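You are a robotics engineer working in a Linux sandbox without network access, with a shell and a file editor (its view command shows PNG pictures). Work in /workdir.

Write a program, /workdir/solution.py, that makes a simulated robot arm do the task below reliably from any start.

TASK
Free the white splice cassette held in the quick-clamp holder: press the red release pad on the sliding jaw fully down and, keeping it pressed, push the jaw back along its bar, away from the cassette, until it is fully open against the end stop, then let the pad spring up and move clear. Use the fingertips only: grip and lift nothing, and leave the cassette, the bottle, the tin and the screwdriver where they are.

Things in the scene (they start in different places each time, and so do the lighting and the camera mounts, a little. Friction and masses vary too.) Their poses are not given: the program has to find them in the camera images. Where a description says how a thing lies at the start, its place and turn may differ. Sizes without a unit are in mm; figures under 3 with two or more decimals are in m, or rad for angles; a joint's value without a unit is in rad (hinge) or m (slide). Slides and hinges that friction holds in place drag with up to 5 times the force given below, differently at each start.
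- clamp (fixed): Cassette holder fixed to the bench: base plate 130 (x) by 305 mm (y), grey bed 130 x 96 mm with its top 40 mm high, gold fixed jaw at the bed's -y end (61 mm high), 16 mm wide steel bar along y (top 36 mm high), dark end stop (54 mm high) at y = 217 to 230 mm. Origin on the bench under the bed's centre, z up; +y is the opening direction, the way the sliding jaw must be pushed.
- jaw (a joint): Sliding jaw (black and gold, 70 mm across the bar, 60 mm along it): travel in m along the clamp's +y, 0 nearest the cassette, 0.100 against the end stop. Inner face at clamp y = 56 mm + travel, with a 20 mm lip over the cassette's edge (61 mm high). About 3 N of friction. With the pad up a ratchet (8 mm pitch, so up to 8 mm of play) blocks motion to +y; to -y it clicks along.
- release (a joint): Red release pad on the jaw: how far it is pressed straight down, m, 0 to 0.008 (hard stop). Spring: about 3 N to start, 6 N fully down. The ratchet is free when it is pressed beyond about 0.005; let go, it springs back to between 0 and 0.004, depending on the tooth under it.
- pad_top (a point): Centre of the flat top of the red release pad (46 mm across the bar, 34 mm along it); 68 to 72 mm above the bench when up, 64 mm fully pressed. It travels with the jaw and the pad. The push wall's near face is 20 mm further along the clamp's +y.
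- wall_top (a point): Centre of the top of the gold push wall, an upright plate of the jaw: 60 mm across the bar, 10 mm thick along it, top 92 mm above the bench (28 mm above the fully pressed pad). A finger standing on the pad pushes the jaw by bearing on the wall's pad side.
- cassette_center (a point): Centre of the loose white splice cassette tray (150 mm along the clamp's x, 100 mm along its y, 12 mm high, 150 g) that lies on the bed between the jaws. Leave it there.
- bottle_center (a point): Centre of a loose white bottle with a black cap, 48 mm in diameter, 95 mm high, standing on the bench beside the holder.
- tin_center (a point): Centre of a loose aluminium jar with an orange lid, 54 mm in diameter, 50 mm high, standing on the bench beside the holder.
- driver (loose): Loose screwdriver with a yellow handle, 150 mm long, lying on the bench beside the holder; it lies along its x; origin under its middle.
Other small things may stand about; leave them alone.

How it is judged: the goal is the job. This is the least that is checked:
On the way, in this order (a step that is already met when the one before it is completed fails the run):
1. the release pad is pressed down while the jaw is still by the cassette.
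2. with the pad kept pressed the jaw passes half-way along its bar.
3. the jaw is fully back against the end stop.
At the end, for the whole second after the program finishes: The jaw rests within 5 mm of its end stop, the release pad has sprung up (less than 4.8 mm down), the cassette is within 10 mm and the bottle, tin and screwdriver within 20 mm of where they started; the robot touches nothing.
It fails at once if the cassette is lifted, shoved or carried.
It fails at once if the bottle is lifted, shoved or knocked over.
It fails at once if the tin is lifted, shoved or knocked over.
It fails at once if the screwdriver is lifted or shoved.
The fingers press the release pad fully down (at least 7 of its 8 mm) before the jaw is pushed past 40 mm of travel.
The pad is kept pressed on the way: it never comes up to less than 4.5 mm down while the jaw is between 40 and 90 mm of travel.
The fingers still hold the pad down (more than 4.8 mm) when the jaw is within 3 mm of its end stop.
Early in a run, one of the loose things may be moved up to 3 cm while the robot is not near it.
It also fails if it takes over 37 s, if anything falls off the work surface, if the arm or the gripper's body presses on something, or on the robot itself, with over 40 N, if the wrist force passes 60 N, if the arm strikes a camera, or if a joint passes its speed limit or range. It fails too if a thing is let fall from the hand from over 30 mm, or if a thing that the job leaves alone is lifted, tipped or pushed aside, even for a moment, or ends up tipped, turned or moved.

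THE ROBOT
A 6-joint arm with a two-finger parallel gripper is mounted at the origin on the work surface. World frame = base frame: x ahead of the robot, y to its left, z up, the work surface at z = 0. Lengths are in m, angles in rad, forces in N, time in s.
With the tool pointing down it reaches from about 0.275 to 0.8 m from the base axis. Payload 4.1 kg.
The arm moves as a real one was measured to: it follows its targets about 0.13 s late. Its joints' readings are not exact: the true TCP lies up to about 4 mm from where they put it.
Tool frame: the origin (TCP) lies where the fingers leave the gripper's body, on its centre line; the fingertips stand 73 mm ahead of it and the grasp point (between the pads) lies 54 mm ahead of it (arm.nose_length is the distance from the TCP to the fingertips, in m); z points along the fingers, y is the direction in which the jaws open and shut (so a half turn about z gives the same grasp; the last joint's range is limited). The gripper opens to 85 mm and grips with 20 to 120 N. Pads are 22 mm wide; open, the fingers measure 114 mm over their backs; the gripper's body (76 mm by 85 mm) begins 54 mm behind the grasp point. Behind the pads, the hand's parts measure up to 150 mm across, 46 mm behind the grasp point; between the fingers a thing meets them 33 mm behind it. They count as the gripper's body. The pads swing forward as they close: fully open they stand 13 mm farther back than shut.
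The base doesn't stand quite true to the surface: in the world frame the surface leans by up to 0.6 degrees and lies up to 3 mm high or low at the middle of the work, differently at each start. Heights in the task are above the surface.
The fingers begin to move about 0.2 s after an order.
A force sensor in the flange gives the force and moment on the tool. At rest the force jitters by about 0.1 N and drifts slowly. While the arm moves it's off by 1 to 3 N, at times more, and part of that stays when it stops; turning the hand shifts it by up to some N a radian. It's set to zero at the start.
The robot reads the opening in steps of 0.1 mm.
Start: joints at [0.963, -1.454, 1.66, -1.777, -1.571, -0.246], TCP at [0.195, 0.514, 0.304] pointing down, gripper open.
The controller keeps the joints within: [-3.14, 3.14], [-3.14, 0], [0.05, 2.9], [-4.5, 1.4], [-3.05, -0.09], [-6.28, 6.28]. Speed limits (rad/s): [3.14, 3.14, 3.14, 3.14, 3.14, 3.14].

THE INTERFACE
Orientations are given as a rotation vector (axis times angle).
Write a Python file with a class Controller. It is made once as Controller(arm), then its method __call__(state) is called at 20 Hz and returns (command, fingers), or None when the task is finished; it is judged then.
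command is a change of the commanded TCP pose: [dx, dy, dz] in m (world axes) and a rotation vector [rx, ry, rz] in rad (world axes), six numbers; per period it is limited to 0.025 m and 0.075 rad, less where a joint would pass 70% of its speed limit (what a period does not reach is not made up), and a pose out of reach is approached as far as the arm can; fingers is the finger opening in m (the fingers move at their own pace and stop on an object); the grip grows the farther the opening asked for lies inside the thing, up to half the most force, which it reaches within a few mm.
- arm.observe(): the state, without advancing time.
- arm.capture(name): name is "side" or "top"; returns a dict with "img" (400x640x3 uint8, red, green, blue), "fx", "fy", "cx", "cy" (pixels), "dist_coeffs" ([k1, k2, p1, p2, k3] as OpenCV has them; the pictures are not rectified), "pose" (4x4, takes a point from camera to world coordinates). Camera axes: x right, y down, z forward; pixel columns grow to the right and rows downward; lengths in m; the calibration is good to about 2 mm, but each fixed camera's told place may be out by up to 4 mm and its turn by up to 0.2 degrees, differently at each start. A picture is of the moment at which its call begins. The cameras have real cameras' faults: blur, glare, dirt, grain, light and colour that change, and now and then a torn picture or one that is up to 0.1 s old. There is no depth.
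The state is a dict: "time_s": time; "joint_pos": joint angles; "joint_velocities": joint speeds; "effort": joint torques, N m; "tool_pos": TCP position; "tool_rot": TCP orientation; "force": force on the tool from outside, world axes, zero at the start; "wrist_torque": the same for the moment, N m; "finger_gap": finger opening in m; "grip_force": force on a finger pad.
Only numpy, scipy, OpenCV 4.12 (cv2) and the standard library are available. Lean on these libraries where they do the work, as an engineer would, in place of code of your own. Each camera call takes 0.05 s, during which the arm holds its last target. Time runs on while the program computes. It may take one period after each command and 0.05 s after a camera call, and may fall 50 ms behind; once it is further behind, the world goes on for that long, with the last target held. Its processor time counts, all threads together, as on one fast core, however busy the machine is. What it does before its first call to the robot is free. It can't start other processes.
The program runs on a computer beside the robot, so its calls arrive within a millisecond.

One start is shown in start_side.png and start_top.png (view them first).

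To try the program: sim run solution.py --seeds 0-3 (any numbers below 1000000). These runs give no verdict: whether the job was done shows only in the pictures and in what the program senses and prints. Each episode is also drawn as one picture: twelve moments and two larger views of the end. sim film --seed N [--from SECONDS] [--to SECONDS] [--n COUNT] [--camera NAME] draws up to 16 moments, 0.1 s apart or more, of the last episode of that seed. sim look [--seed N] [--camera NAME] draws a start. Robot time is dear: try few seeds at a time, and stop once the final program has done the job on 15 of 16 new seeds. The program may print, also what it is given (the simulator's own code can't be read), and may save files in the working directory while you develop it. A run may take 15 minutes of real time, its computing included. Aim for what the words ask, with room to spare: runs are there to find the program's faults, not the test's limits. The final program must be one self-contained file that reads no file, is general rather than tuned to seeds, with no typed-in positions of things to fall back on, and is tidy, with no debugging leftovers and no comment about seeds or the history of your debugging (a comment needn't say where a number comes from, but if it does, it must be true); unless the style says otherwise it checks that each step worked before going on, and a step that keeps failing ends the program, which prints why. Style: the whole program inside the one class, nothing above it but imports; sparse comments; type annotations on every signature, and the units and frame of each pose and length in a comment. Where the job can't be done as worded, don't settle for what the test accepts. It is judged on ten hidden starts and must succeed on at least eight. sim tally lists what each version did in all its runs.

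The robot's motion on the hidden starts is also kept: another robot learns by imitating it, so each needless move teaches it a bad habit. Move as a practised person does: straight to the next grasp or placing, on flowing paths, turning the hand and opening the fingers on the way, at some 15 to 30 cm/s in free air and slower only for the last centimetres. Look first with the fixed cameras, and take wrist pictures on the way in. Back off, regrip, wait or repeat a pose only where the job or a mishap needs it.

View /workdir/start_side.png

View /workdir/start_top.png

```bash
cd /workdir; ls -la; sim --help; sim run --help; sim look --help; python3 -c "import sys;print(sys.version)"; nproc
```

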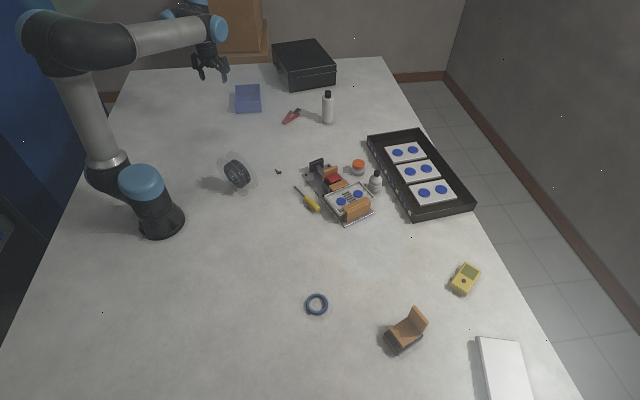

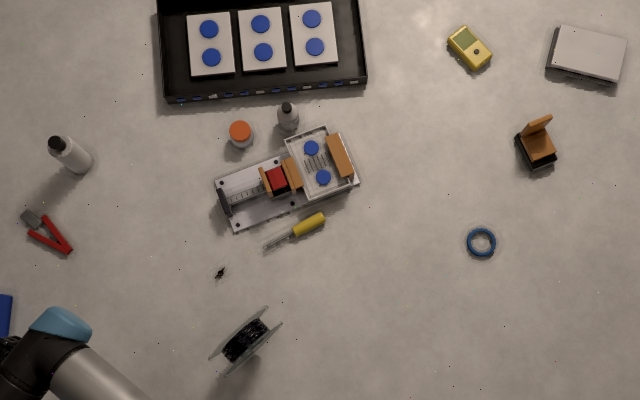

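```text
total 592
drwxr-xr-x  3 agent agent   4096 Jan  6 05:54 .
drwxr-xr-x 23 root  root    4096 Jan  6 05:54 ..
drwxr-xr-x  2 agent agent   4096 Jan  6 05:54 pics
-rw-r--r--  1 agent agent 299324 Jan  1  1970 start_side.png
-rw-r--r--  1 agent agent 289363 Jan  1  1970 start_top.png
usage: sim [-h] {run,look,film,tally} ...

positional arguments:
  {run,look,film,tally}

options:
  -h, --help            show this help message and exit
usage: sim run [-h] [--seeds SEEDS] [--film] program

positional arguments:
  program

options:
  -h, --help     show this help message and exit
  --seeds SEEDS
  --film
usage: sim look [-h] [--seed SEED] [--camera CAMERA]

options:
  -h, --help       show this help message and exit
  --seed SEED
  --camera CAMERA
3.13.15 (main, Aug  5 2026, 12:25:43) [GCC 15.3.0]
4
```

```bash
cd /workdir; mkdir -p data; for s in 1 2 3; do sim look --seed $s; done; ls -la pics . ; sim film --help; sim tally
cat > grab.py <<'E'
import numpy as np, pickle, time, os
class Controller:
    def __init__(self, arm):
        self.arm=arm
        d={'state':arm.observe()}
        for n in ('top','side'):
            d[n]=[arm.capture(n) for _ in range(3)]
        k=len(os.listdir('data'))
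        pickle.dump(d,open(f'data/{k:03d}.pkl','wb'))
        if k==0:
            print(d['state'],arm.nose_length, [a for a in dir(arm) if a[0]!='_'])
            for n in ('top','side'): print({a:b for a,b in d[n][0].items() if a!='img'})
    def __call__(self,s): return None
E
sim run grab.py --seeds 0-0; ls data
```

```text
picture: /workdir/pics/look_1.png
picture: /workdir/pics/look_2.png
picture: /workdir/pics/look_3.png
.:
total 596
drwxr-xr-x  4 agent agent   4096 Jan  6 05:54 .
drwxr-xr-x 23 root  root    4096 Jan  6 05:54 ..
drwxr-xr-x  2 agent agent   4096 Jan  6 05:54 data
drwxr-xr-x  2 agent agent   4096 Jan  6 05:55 pics
-rw-r--r--  1 agent agent 299324 Jan  1  1970 start_side.png
-rw-r--r--  1 agent agent 289363 Jan  1  1970 start_top.png

pics:
total 952
drwxr-xr-x 2 agent agent   4096 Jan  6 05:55 .
drwxr-xr-x 4 agent agent   4096 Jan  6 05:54 ..
-rw-r--r-- 1 agent agent 317523 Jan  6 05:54 look_1.png
-rw-r--r-- 1 agent agent 313840 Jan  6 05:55 look_2.png
-rw-r--r-- 1 agent agent 329410 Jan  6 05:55 look_3.png
usage: sim film [-h] [--seed SEED] [--from START] [--to STOP] [--n N]
                [--camera CAMERA]

options:
  -h, --help       show this help message and exit
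  --seed SEED
  --from START
  --to STOP
  --n N
  --camera CAMERA
no runs yet
seed 0: ran (1.6 s)
  peaks (forces smoothed over 0.04 s; joint_speed as a share of its limit): {'wrist_N': 0.02, 'joint_speed': 0.0}
  printed:
    {'time_s': 0.0, 'joint_pos': array([ 0.96288 , -1.453512,  1.660032, -1.777296, -1.5708  , -0.246144]), 'joint_velocities': array([ 0.00069847, -0.00017625, -0.00078435, -0.00032941, -0.0009808 ,
           -0.00039245]), 'effort': array([ 2.91669531e-04, -2.80790584e+01, -2.26357137e+01, -2.53467459e+00,
           -1.30433082e-02,  1.27242871e-02]), 'tool_pos': array([0.19466262, 0.51436894, 0.30389665]), 'tool_rot': array([ 2.58482951e+00,  1.78555156e+00, -2.78769545e-05]), 'force': array([0., 0., 0.]), 'wrist_torque': array([-8.10958058e-05, -1.14104390e-03,  6.90229319e-04]), 'grip_force': 0.0, 'finger_gap': 0.08537600000000001} 0.0726 ['MotionError', 'capture', 'nose_length', 'observe']
    {'fx': 707.3, 'fy': 707.3, 'cx': 329.0, 'cy': 208.4, 'dist_coeffs': array([0.0956, 0.    , 0.    , 0.    , 0.    ]), 'pose': array([[-0.01869983, -0.97370088,  0.22706146,  0.22366679],
           [-0.99979547,  0.01996032,  0.00325627, -0.06427658],
           [-0.00770285, -0.22695413, -0.97387499,  1.53383191],
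           [ 0.        ,  0.        ,  0.        ,  1.        ]])}
    {'fx': 344.0777777777778, 'fy': 344.0777777777778, 'cx': 319.5, 'cy': 199.5, 'dist_coeffs': array([-0.,  0.,  0.,  0.,  0.]), 'pose': array([[ 0.98167237, -0.13750088,  0.13195786,  0.4145704 ],
           [-0.1905088 , -0.72646704,  0.66026664, -0.80906672],
           [ 0.0050758 , -0.67330464, -0.73934775,  0.92474287],
           [ 0.        ,  0.        ,  0.        ,  1.        ]])}
1 run
000.pkl
```

```bash
cd /workdir; sim look --seed 1 --camera top; ls pics; python3 -c "
import cv2
print(cv2.imread('pics/look_1.png').shape)"
```

View /workdir/pics/look_2.png

```text
picture: /workdir/pics/look_4.png
look_1.png
look_2.png
look_3.png
look_4.png
(400, 640, 3)
```

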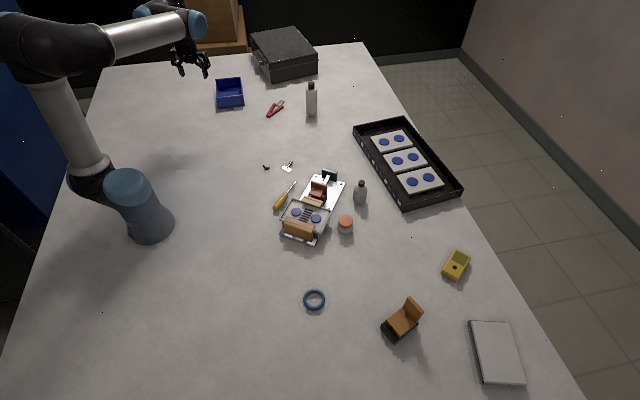

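```bash
cd /workdir; sim run grab.py --seeds 1-11 | grep -v peaks; ls data
cat > mont.py <<'E'
import pickle,glob,cv2,numpy as np
D=[pickle.load(open(f,'rb')) for f in sorted(glob.glob('data/*.pkl'))]
for n in ('top','side'):
    ims=[d[n][0]['img'][...,::-1] for d in D]
    cv2.imwrite(f'm_{n}.png',np.vstack([np.hstack(ims[i:i+3]) for i in range(0,12,3)]))
E
python3 mont.py
```

View /workdir/m_top.png

```text
seed 1: ran (1.6 s)
seed 2: ran (1.6 s)
seed 3: ran (1.6 s)
seed 4: ran (1.6 s)
seed 5: ran (1.6 s)
seed 6: ran (1.6 s)
seed 7: ran (1.6 s)
seed 8: ran (1.6 s)
seed 9: ran (1.6 s)
seed 10: ran (1.6 s)
seed 11: ran (1.6 s)
11 run
000.pkl
001.pkl
002.pkl
003.pkl
004.pkl
005.pkl
006.pkl
007.pkl
008.pkl
009.pkl
010.pkl
011.pkl
```

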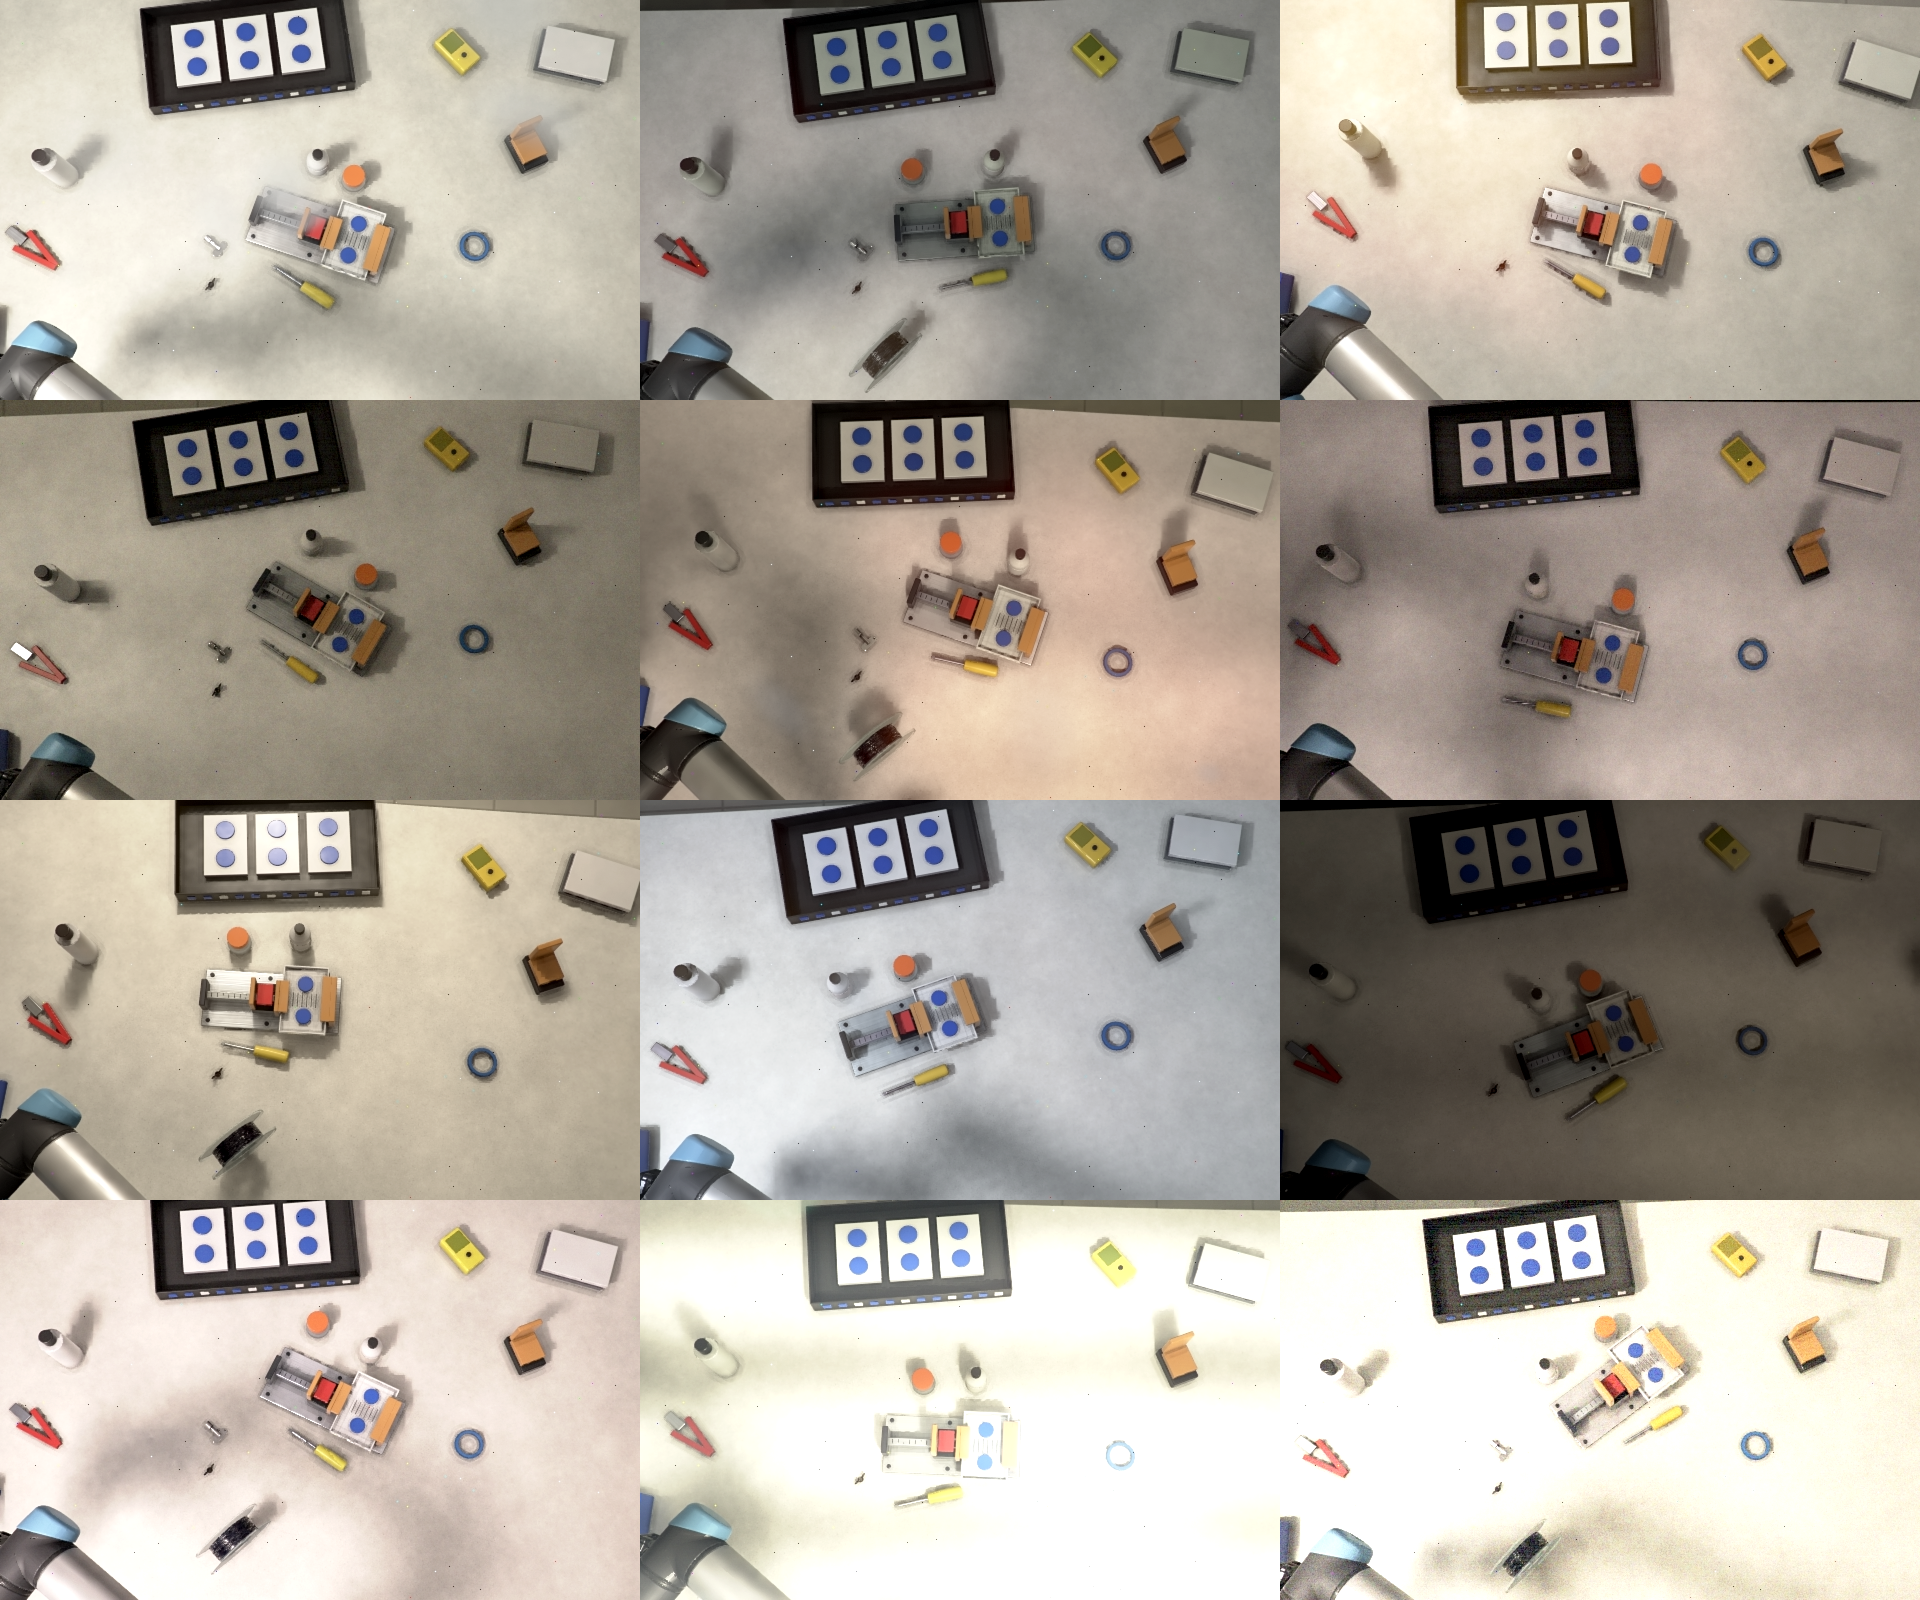

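```bash
cd /workdir; cat > crop.py <<'E'
import pickle,glob,cv2,numpy as np
D=[pickle.load(open(f,'rb')) for f in sorted(glob.glob('data/*.pkl'))]
ims=[cv2.resize(d['top'][0]['img'][130:290,190:410,::-1],None,fx=3,fy=3,interpolation=cv2.INTER_CUBIC) for d in D]
cv2.imwrite('c_top.png',np.vstack([np.hstack(ims[i:i+3]) for i in range(0,12,3)]))
ims=[cv2.resize(d['side'][0]['img'][150:260,260:400,::-1],None,fx=4.5,fy=4.5,interpolation=cv2.INTER_CUBIC) for d in D]
cv2.imwrite('c_side.png',np.vstack([np.hstack(ims[i:i+3]) for i in range(0,12,3)]))
E
python3 crop.py
```

View /workdir/c_top.png

View /workdir/c_side.png

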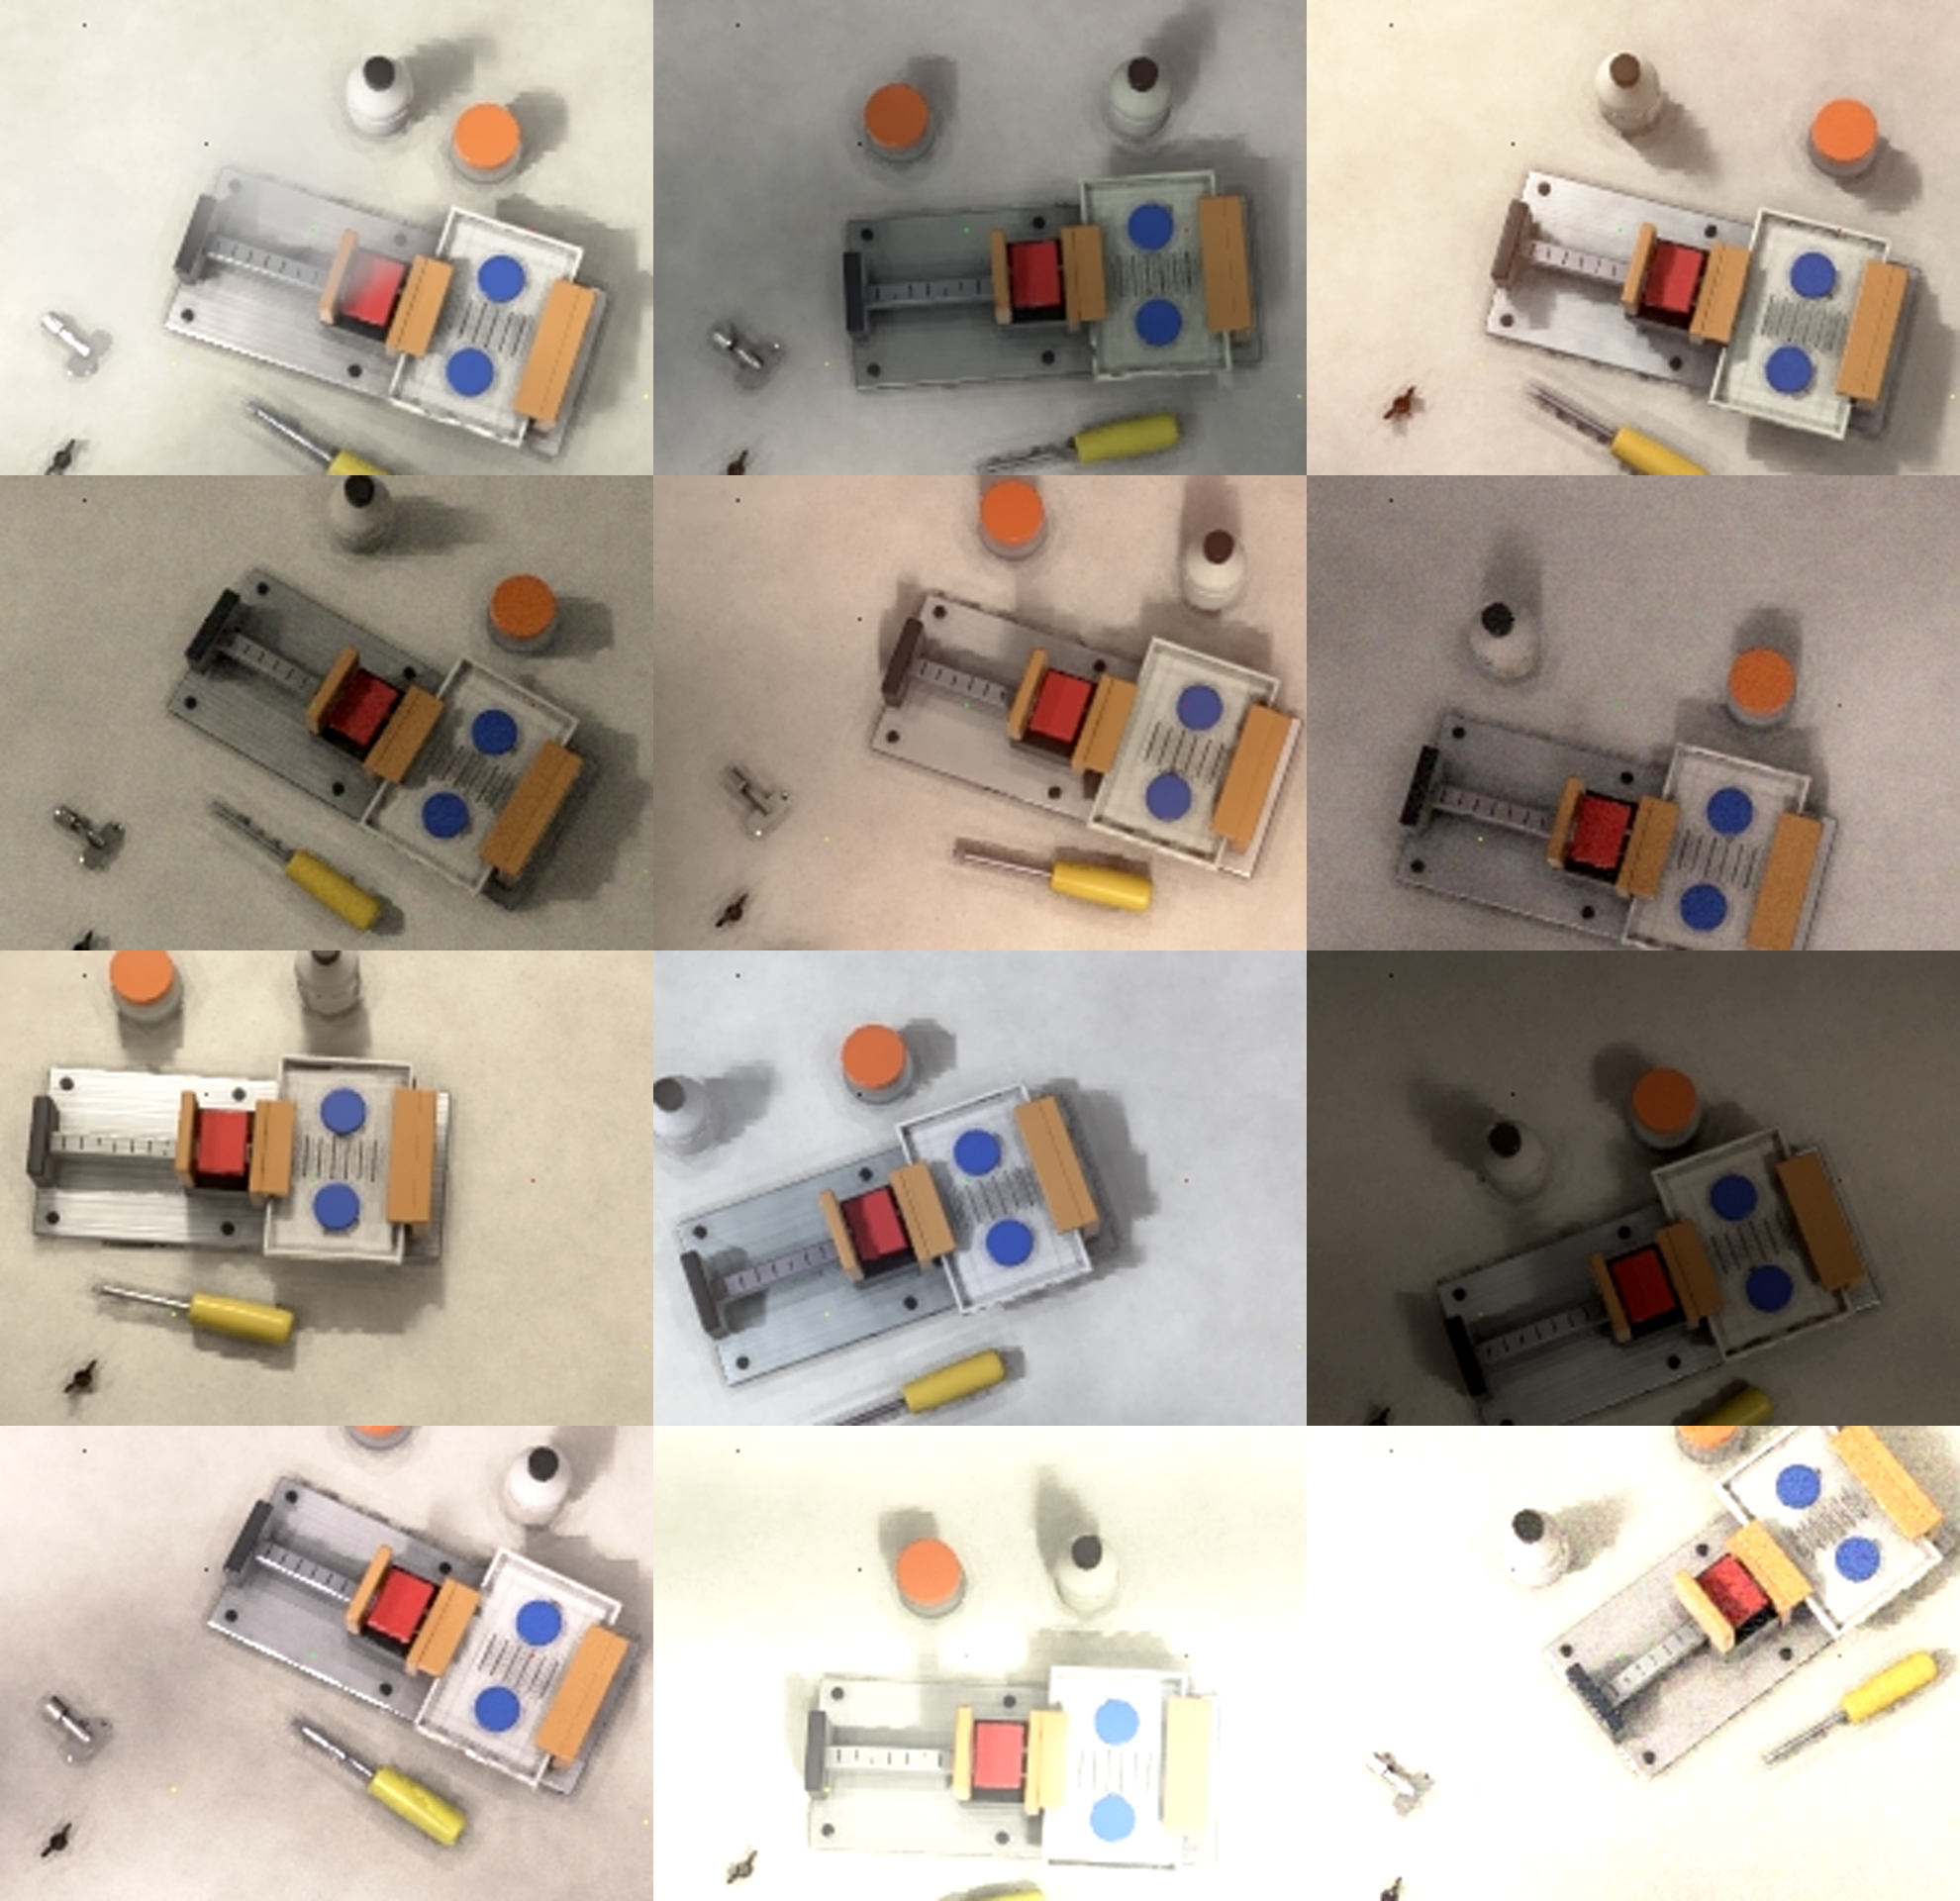

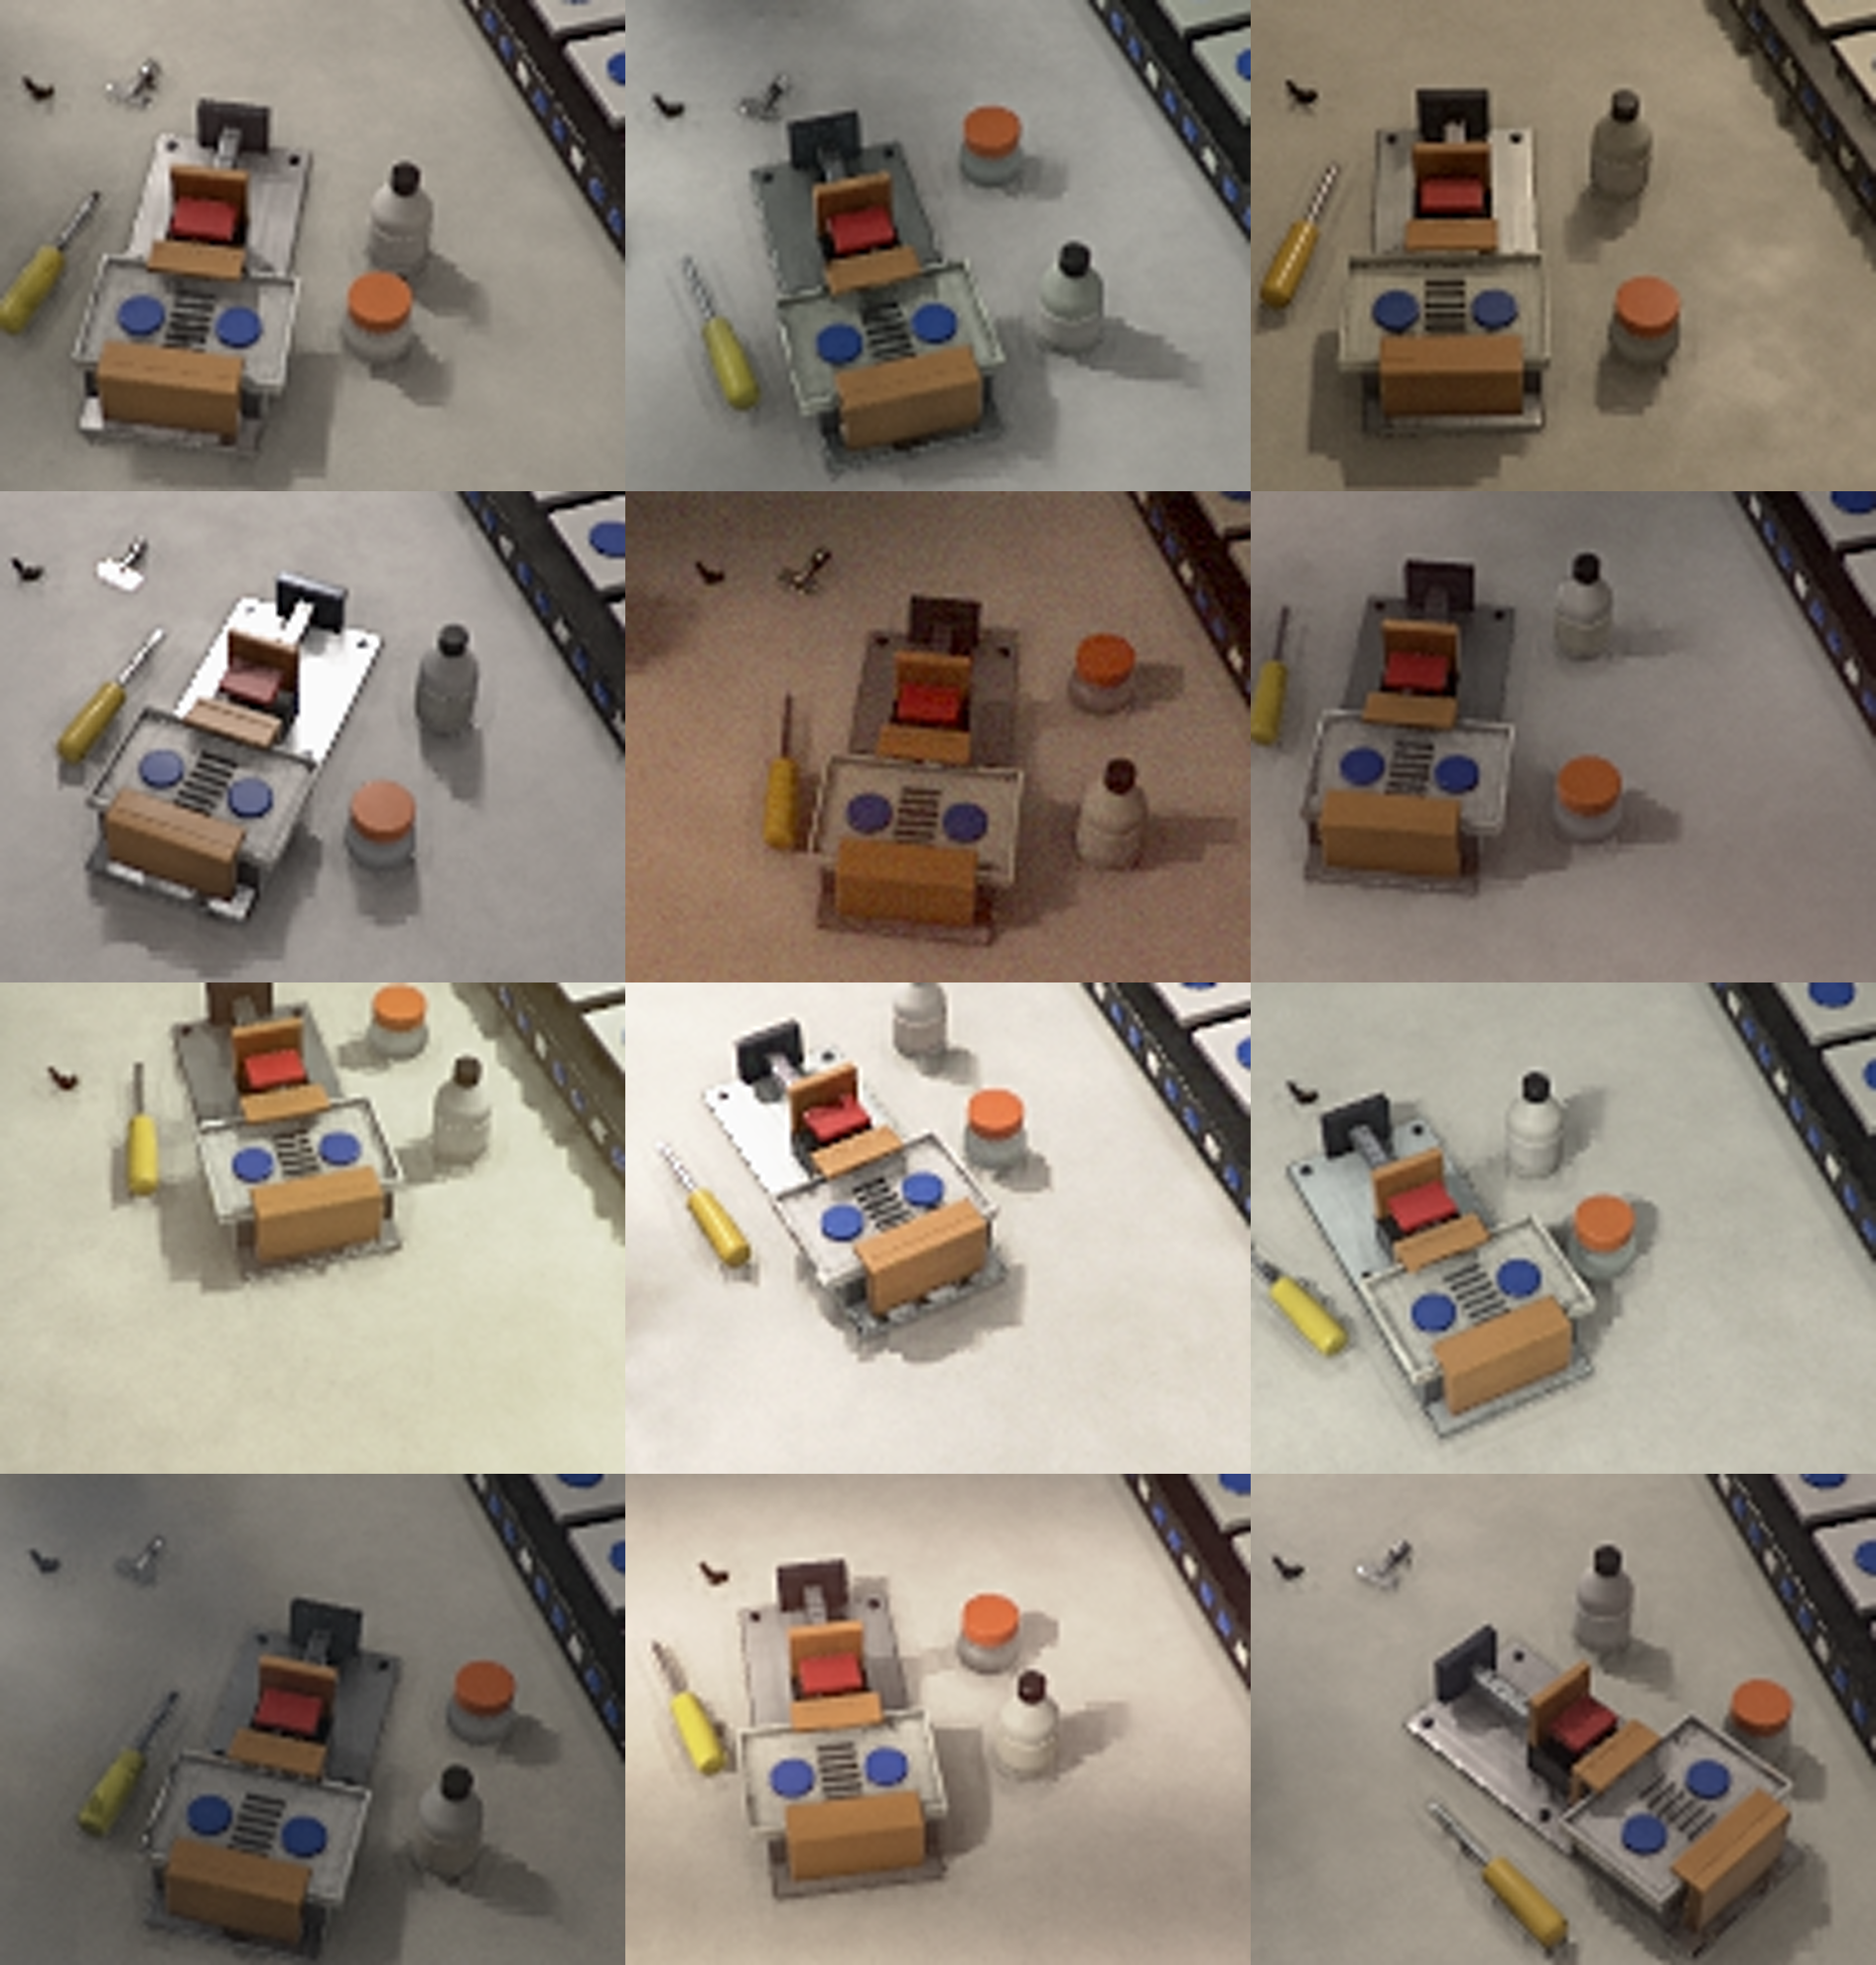

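```bash
cd /workdir; cat > vis.py <<'E'
import pickle,glob,cv2,numpy as np,time
from scipy.optimize import minimize
from scipy.spatial.transform import Rotation as R
def project(cam,P):
    T=np.linalg.inv(cam['pose']); q=P@T[:3,:3].T+T[:3,3]
    K=np.array([[cam['fx'],0,cam['cx']],[0,cam['fy'],cam['cy']],[0,0,1]])
    n=q[...,:2]/q[...,2:]; r2=(n**2).sum(-1,keepdims=True)
    return n*(1+cam['dist_coeffs'][0]*r2)*[cam['fx'],cam['fy']]+[cam['cx'],cam['cy']]
def chroma(img):
    f=img.astype(np.float32)+8
    f/=np.median(f.reshape(-1,3),axis=0)
    s=f.sum(-1)+0.3
    return np.dstack([(f[...,0]-f[...,1])/s,(f[...,1]-f[...,2])/s])
def coarse(cam):
    c=0.004
    X,Y=np.meshgrid(np.arange(0.1,0.95,c),np.arange(-0.6,0.6,c))
    uv=project(cam,np.dstack([X,Y,np.full_like(X,0.062)])).astype(np.float32)
    m=cv2.remap(chroma(cv2.GaussianBlur(cam['img'],(0,0),0.8)),uv,None,cv2.INTER_LINEAR)
    n=36
    u,v=np.meshgrid(*[np.arange(-n,n+1)*c*1000]*2)
    best=[]
    for yaw in np.radians(np.arange(0,360,6)):
        x=np.cos(yaw)*u+np.sin(yaw)*v; y=-np.sin(yaw)*u+np.cos(yaw)*v+30
        t=np.zeros(u.shape+(2,),np.float32)
        for hx,y0,y1,col in[(50,-66,-36,(.15,.17)),(35,36,68,(.15,.17)),(30,106,116,(.15,.17)),(23,69,103,(.45,0))]:
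            t[(abs(x)<hx)&(y>y0)&(y<y1)]=col
        t[np.hypot(abs(x)-34,y)<16]=(-.1,-.3)
        _,s,_,(i,j)=cv2.minMaxLoc(cv2.matchTemplate(m,t,cv2.TM_CCOEFF_NORMED))
        best.append((s,X[j+n,i+n]+.03*np.sin(yaw),Y[j+n,i+n]-.03*np.cos(yaw),yaw))
    best.sort(reverse=True)
    sec=max(b[0] for b in best if np.hypot(b[1]-best[0][1],b[2]-best[0][2])>0.05)
    return best[0],sec
D=[pickle.load(open(f,'rb')) for f in sorted(glob.glob('data/*.pkl'))]
if __name__=='__main__':
  out=[]
  for d in D:
    t=time.time()
    r=[coarse(d[n][0]) for n in('top','side')]
    print(np.round(r[0][0],3),round(r[0][1],2),np.round(r[1][0],3),round(r[1][1],2),round(time.time()-t,2))
    out.append(r[0][0][1:])
  np.save('coarse.npy',out)
E
python3 vis.py
```

```text
[ 0.717  0.499 -0.113  5.969] 0.52 [ 0.628  0.495 -0.113  5.969] 0.56 3.02
[ 0.833  0.536 -0.106  0.   ] 0.58 [ 0.686  0.54  -0.122  0.   ] 0.57 2.8
[ 0.704  0.49  -0.089  6.074] 0.55 [0.583 0.53  0.081 2.932] 0.55 2.84
[ 0.776  0.522 -0.092  5.655] 0.54 [0.493 0.626 0.052 2.513] 0.46 2.89
[ 0.754  0.546 -0.125  6.074] 0.58 [ 0.572  0.55  -0.121  6.074] 0.53 2.79
[ 0.798  0.462 -0.061  6.074] 0.57 [ 0.642  0.466 -0.057  6.074] 0.57 2.76
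[0.785 0.58  0.018 0.   ] 0.54 [0.616 0.58  0.022 0.   ] 0.54 2.85
[ 0.744  0.554 -0.001  0.209] 0.49 [ 0.591  0.554 -0.005  0.209] 0.53 2.81
[ 0.801  0.521 -0.085  0.314] 0.58 [ 0.669  0.521 -0.097  0.314] 0.56 3.04
[ 0.795  0.548 -0.135  5.864] 0.54 [ 0.635  0.548 -0.131  5.864] 0.53 2.81
[ 0.585  0.481 -0.074  6.178] 0.53 [ 0.651  0.492 -0.082  0.   ] 0.51 2.89
[ 0.749  0.678 -0.136  0.628] 0.55 [ 0.642  0.666 -0.14   0.628] 0.56 2.8
```

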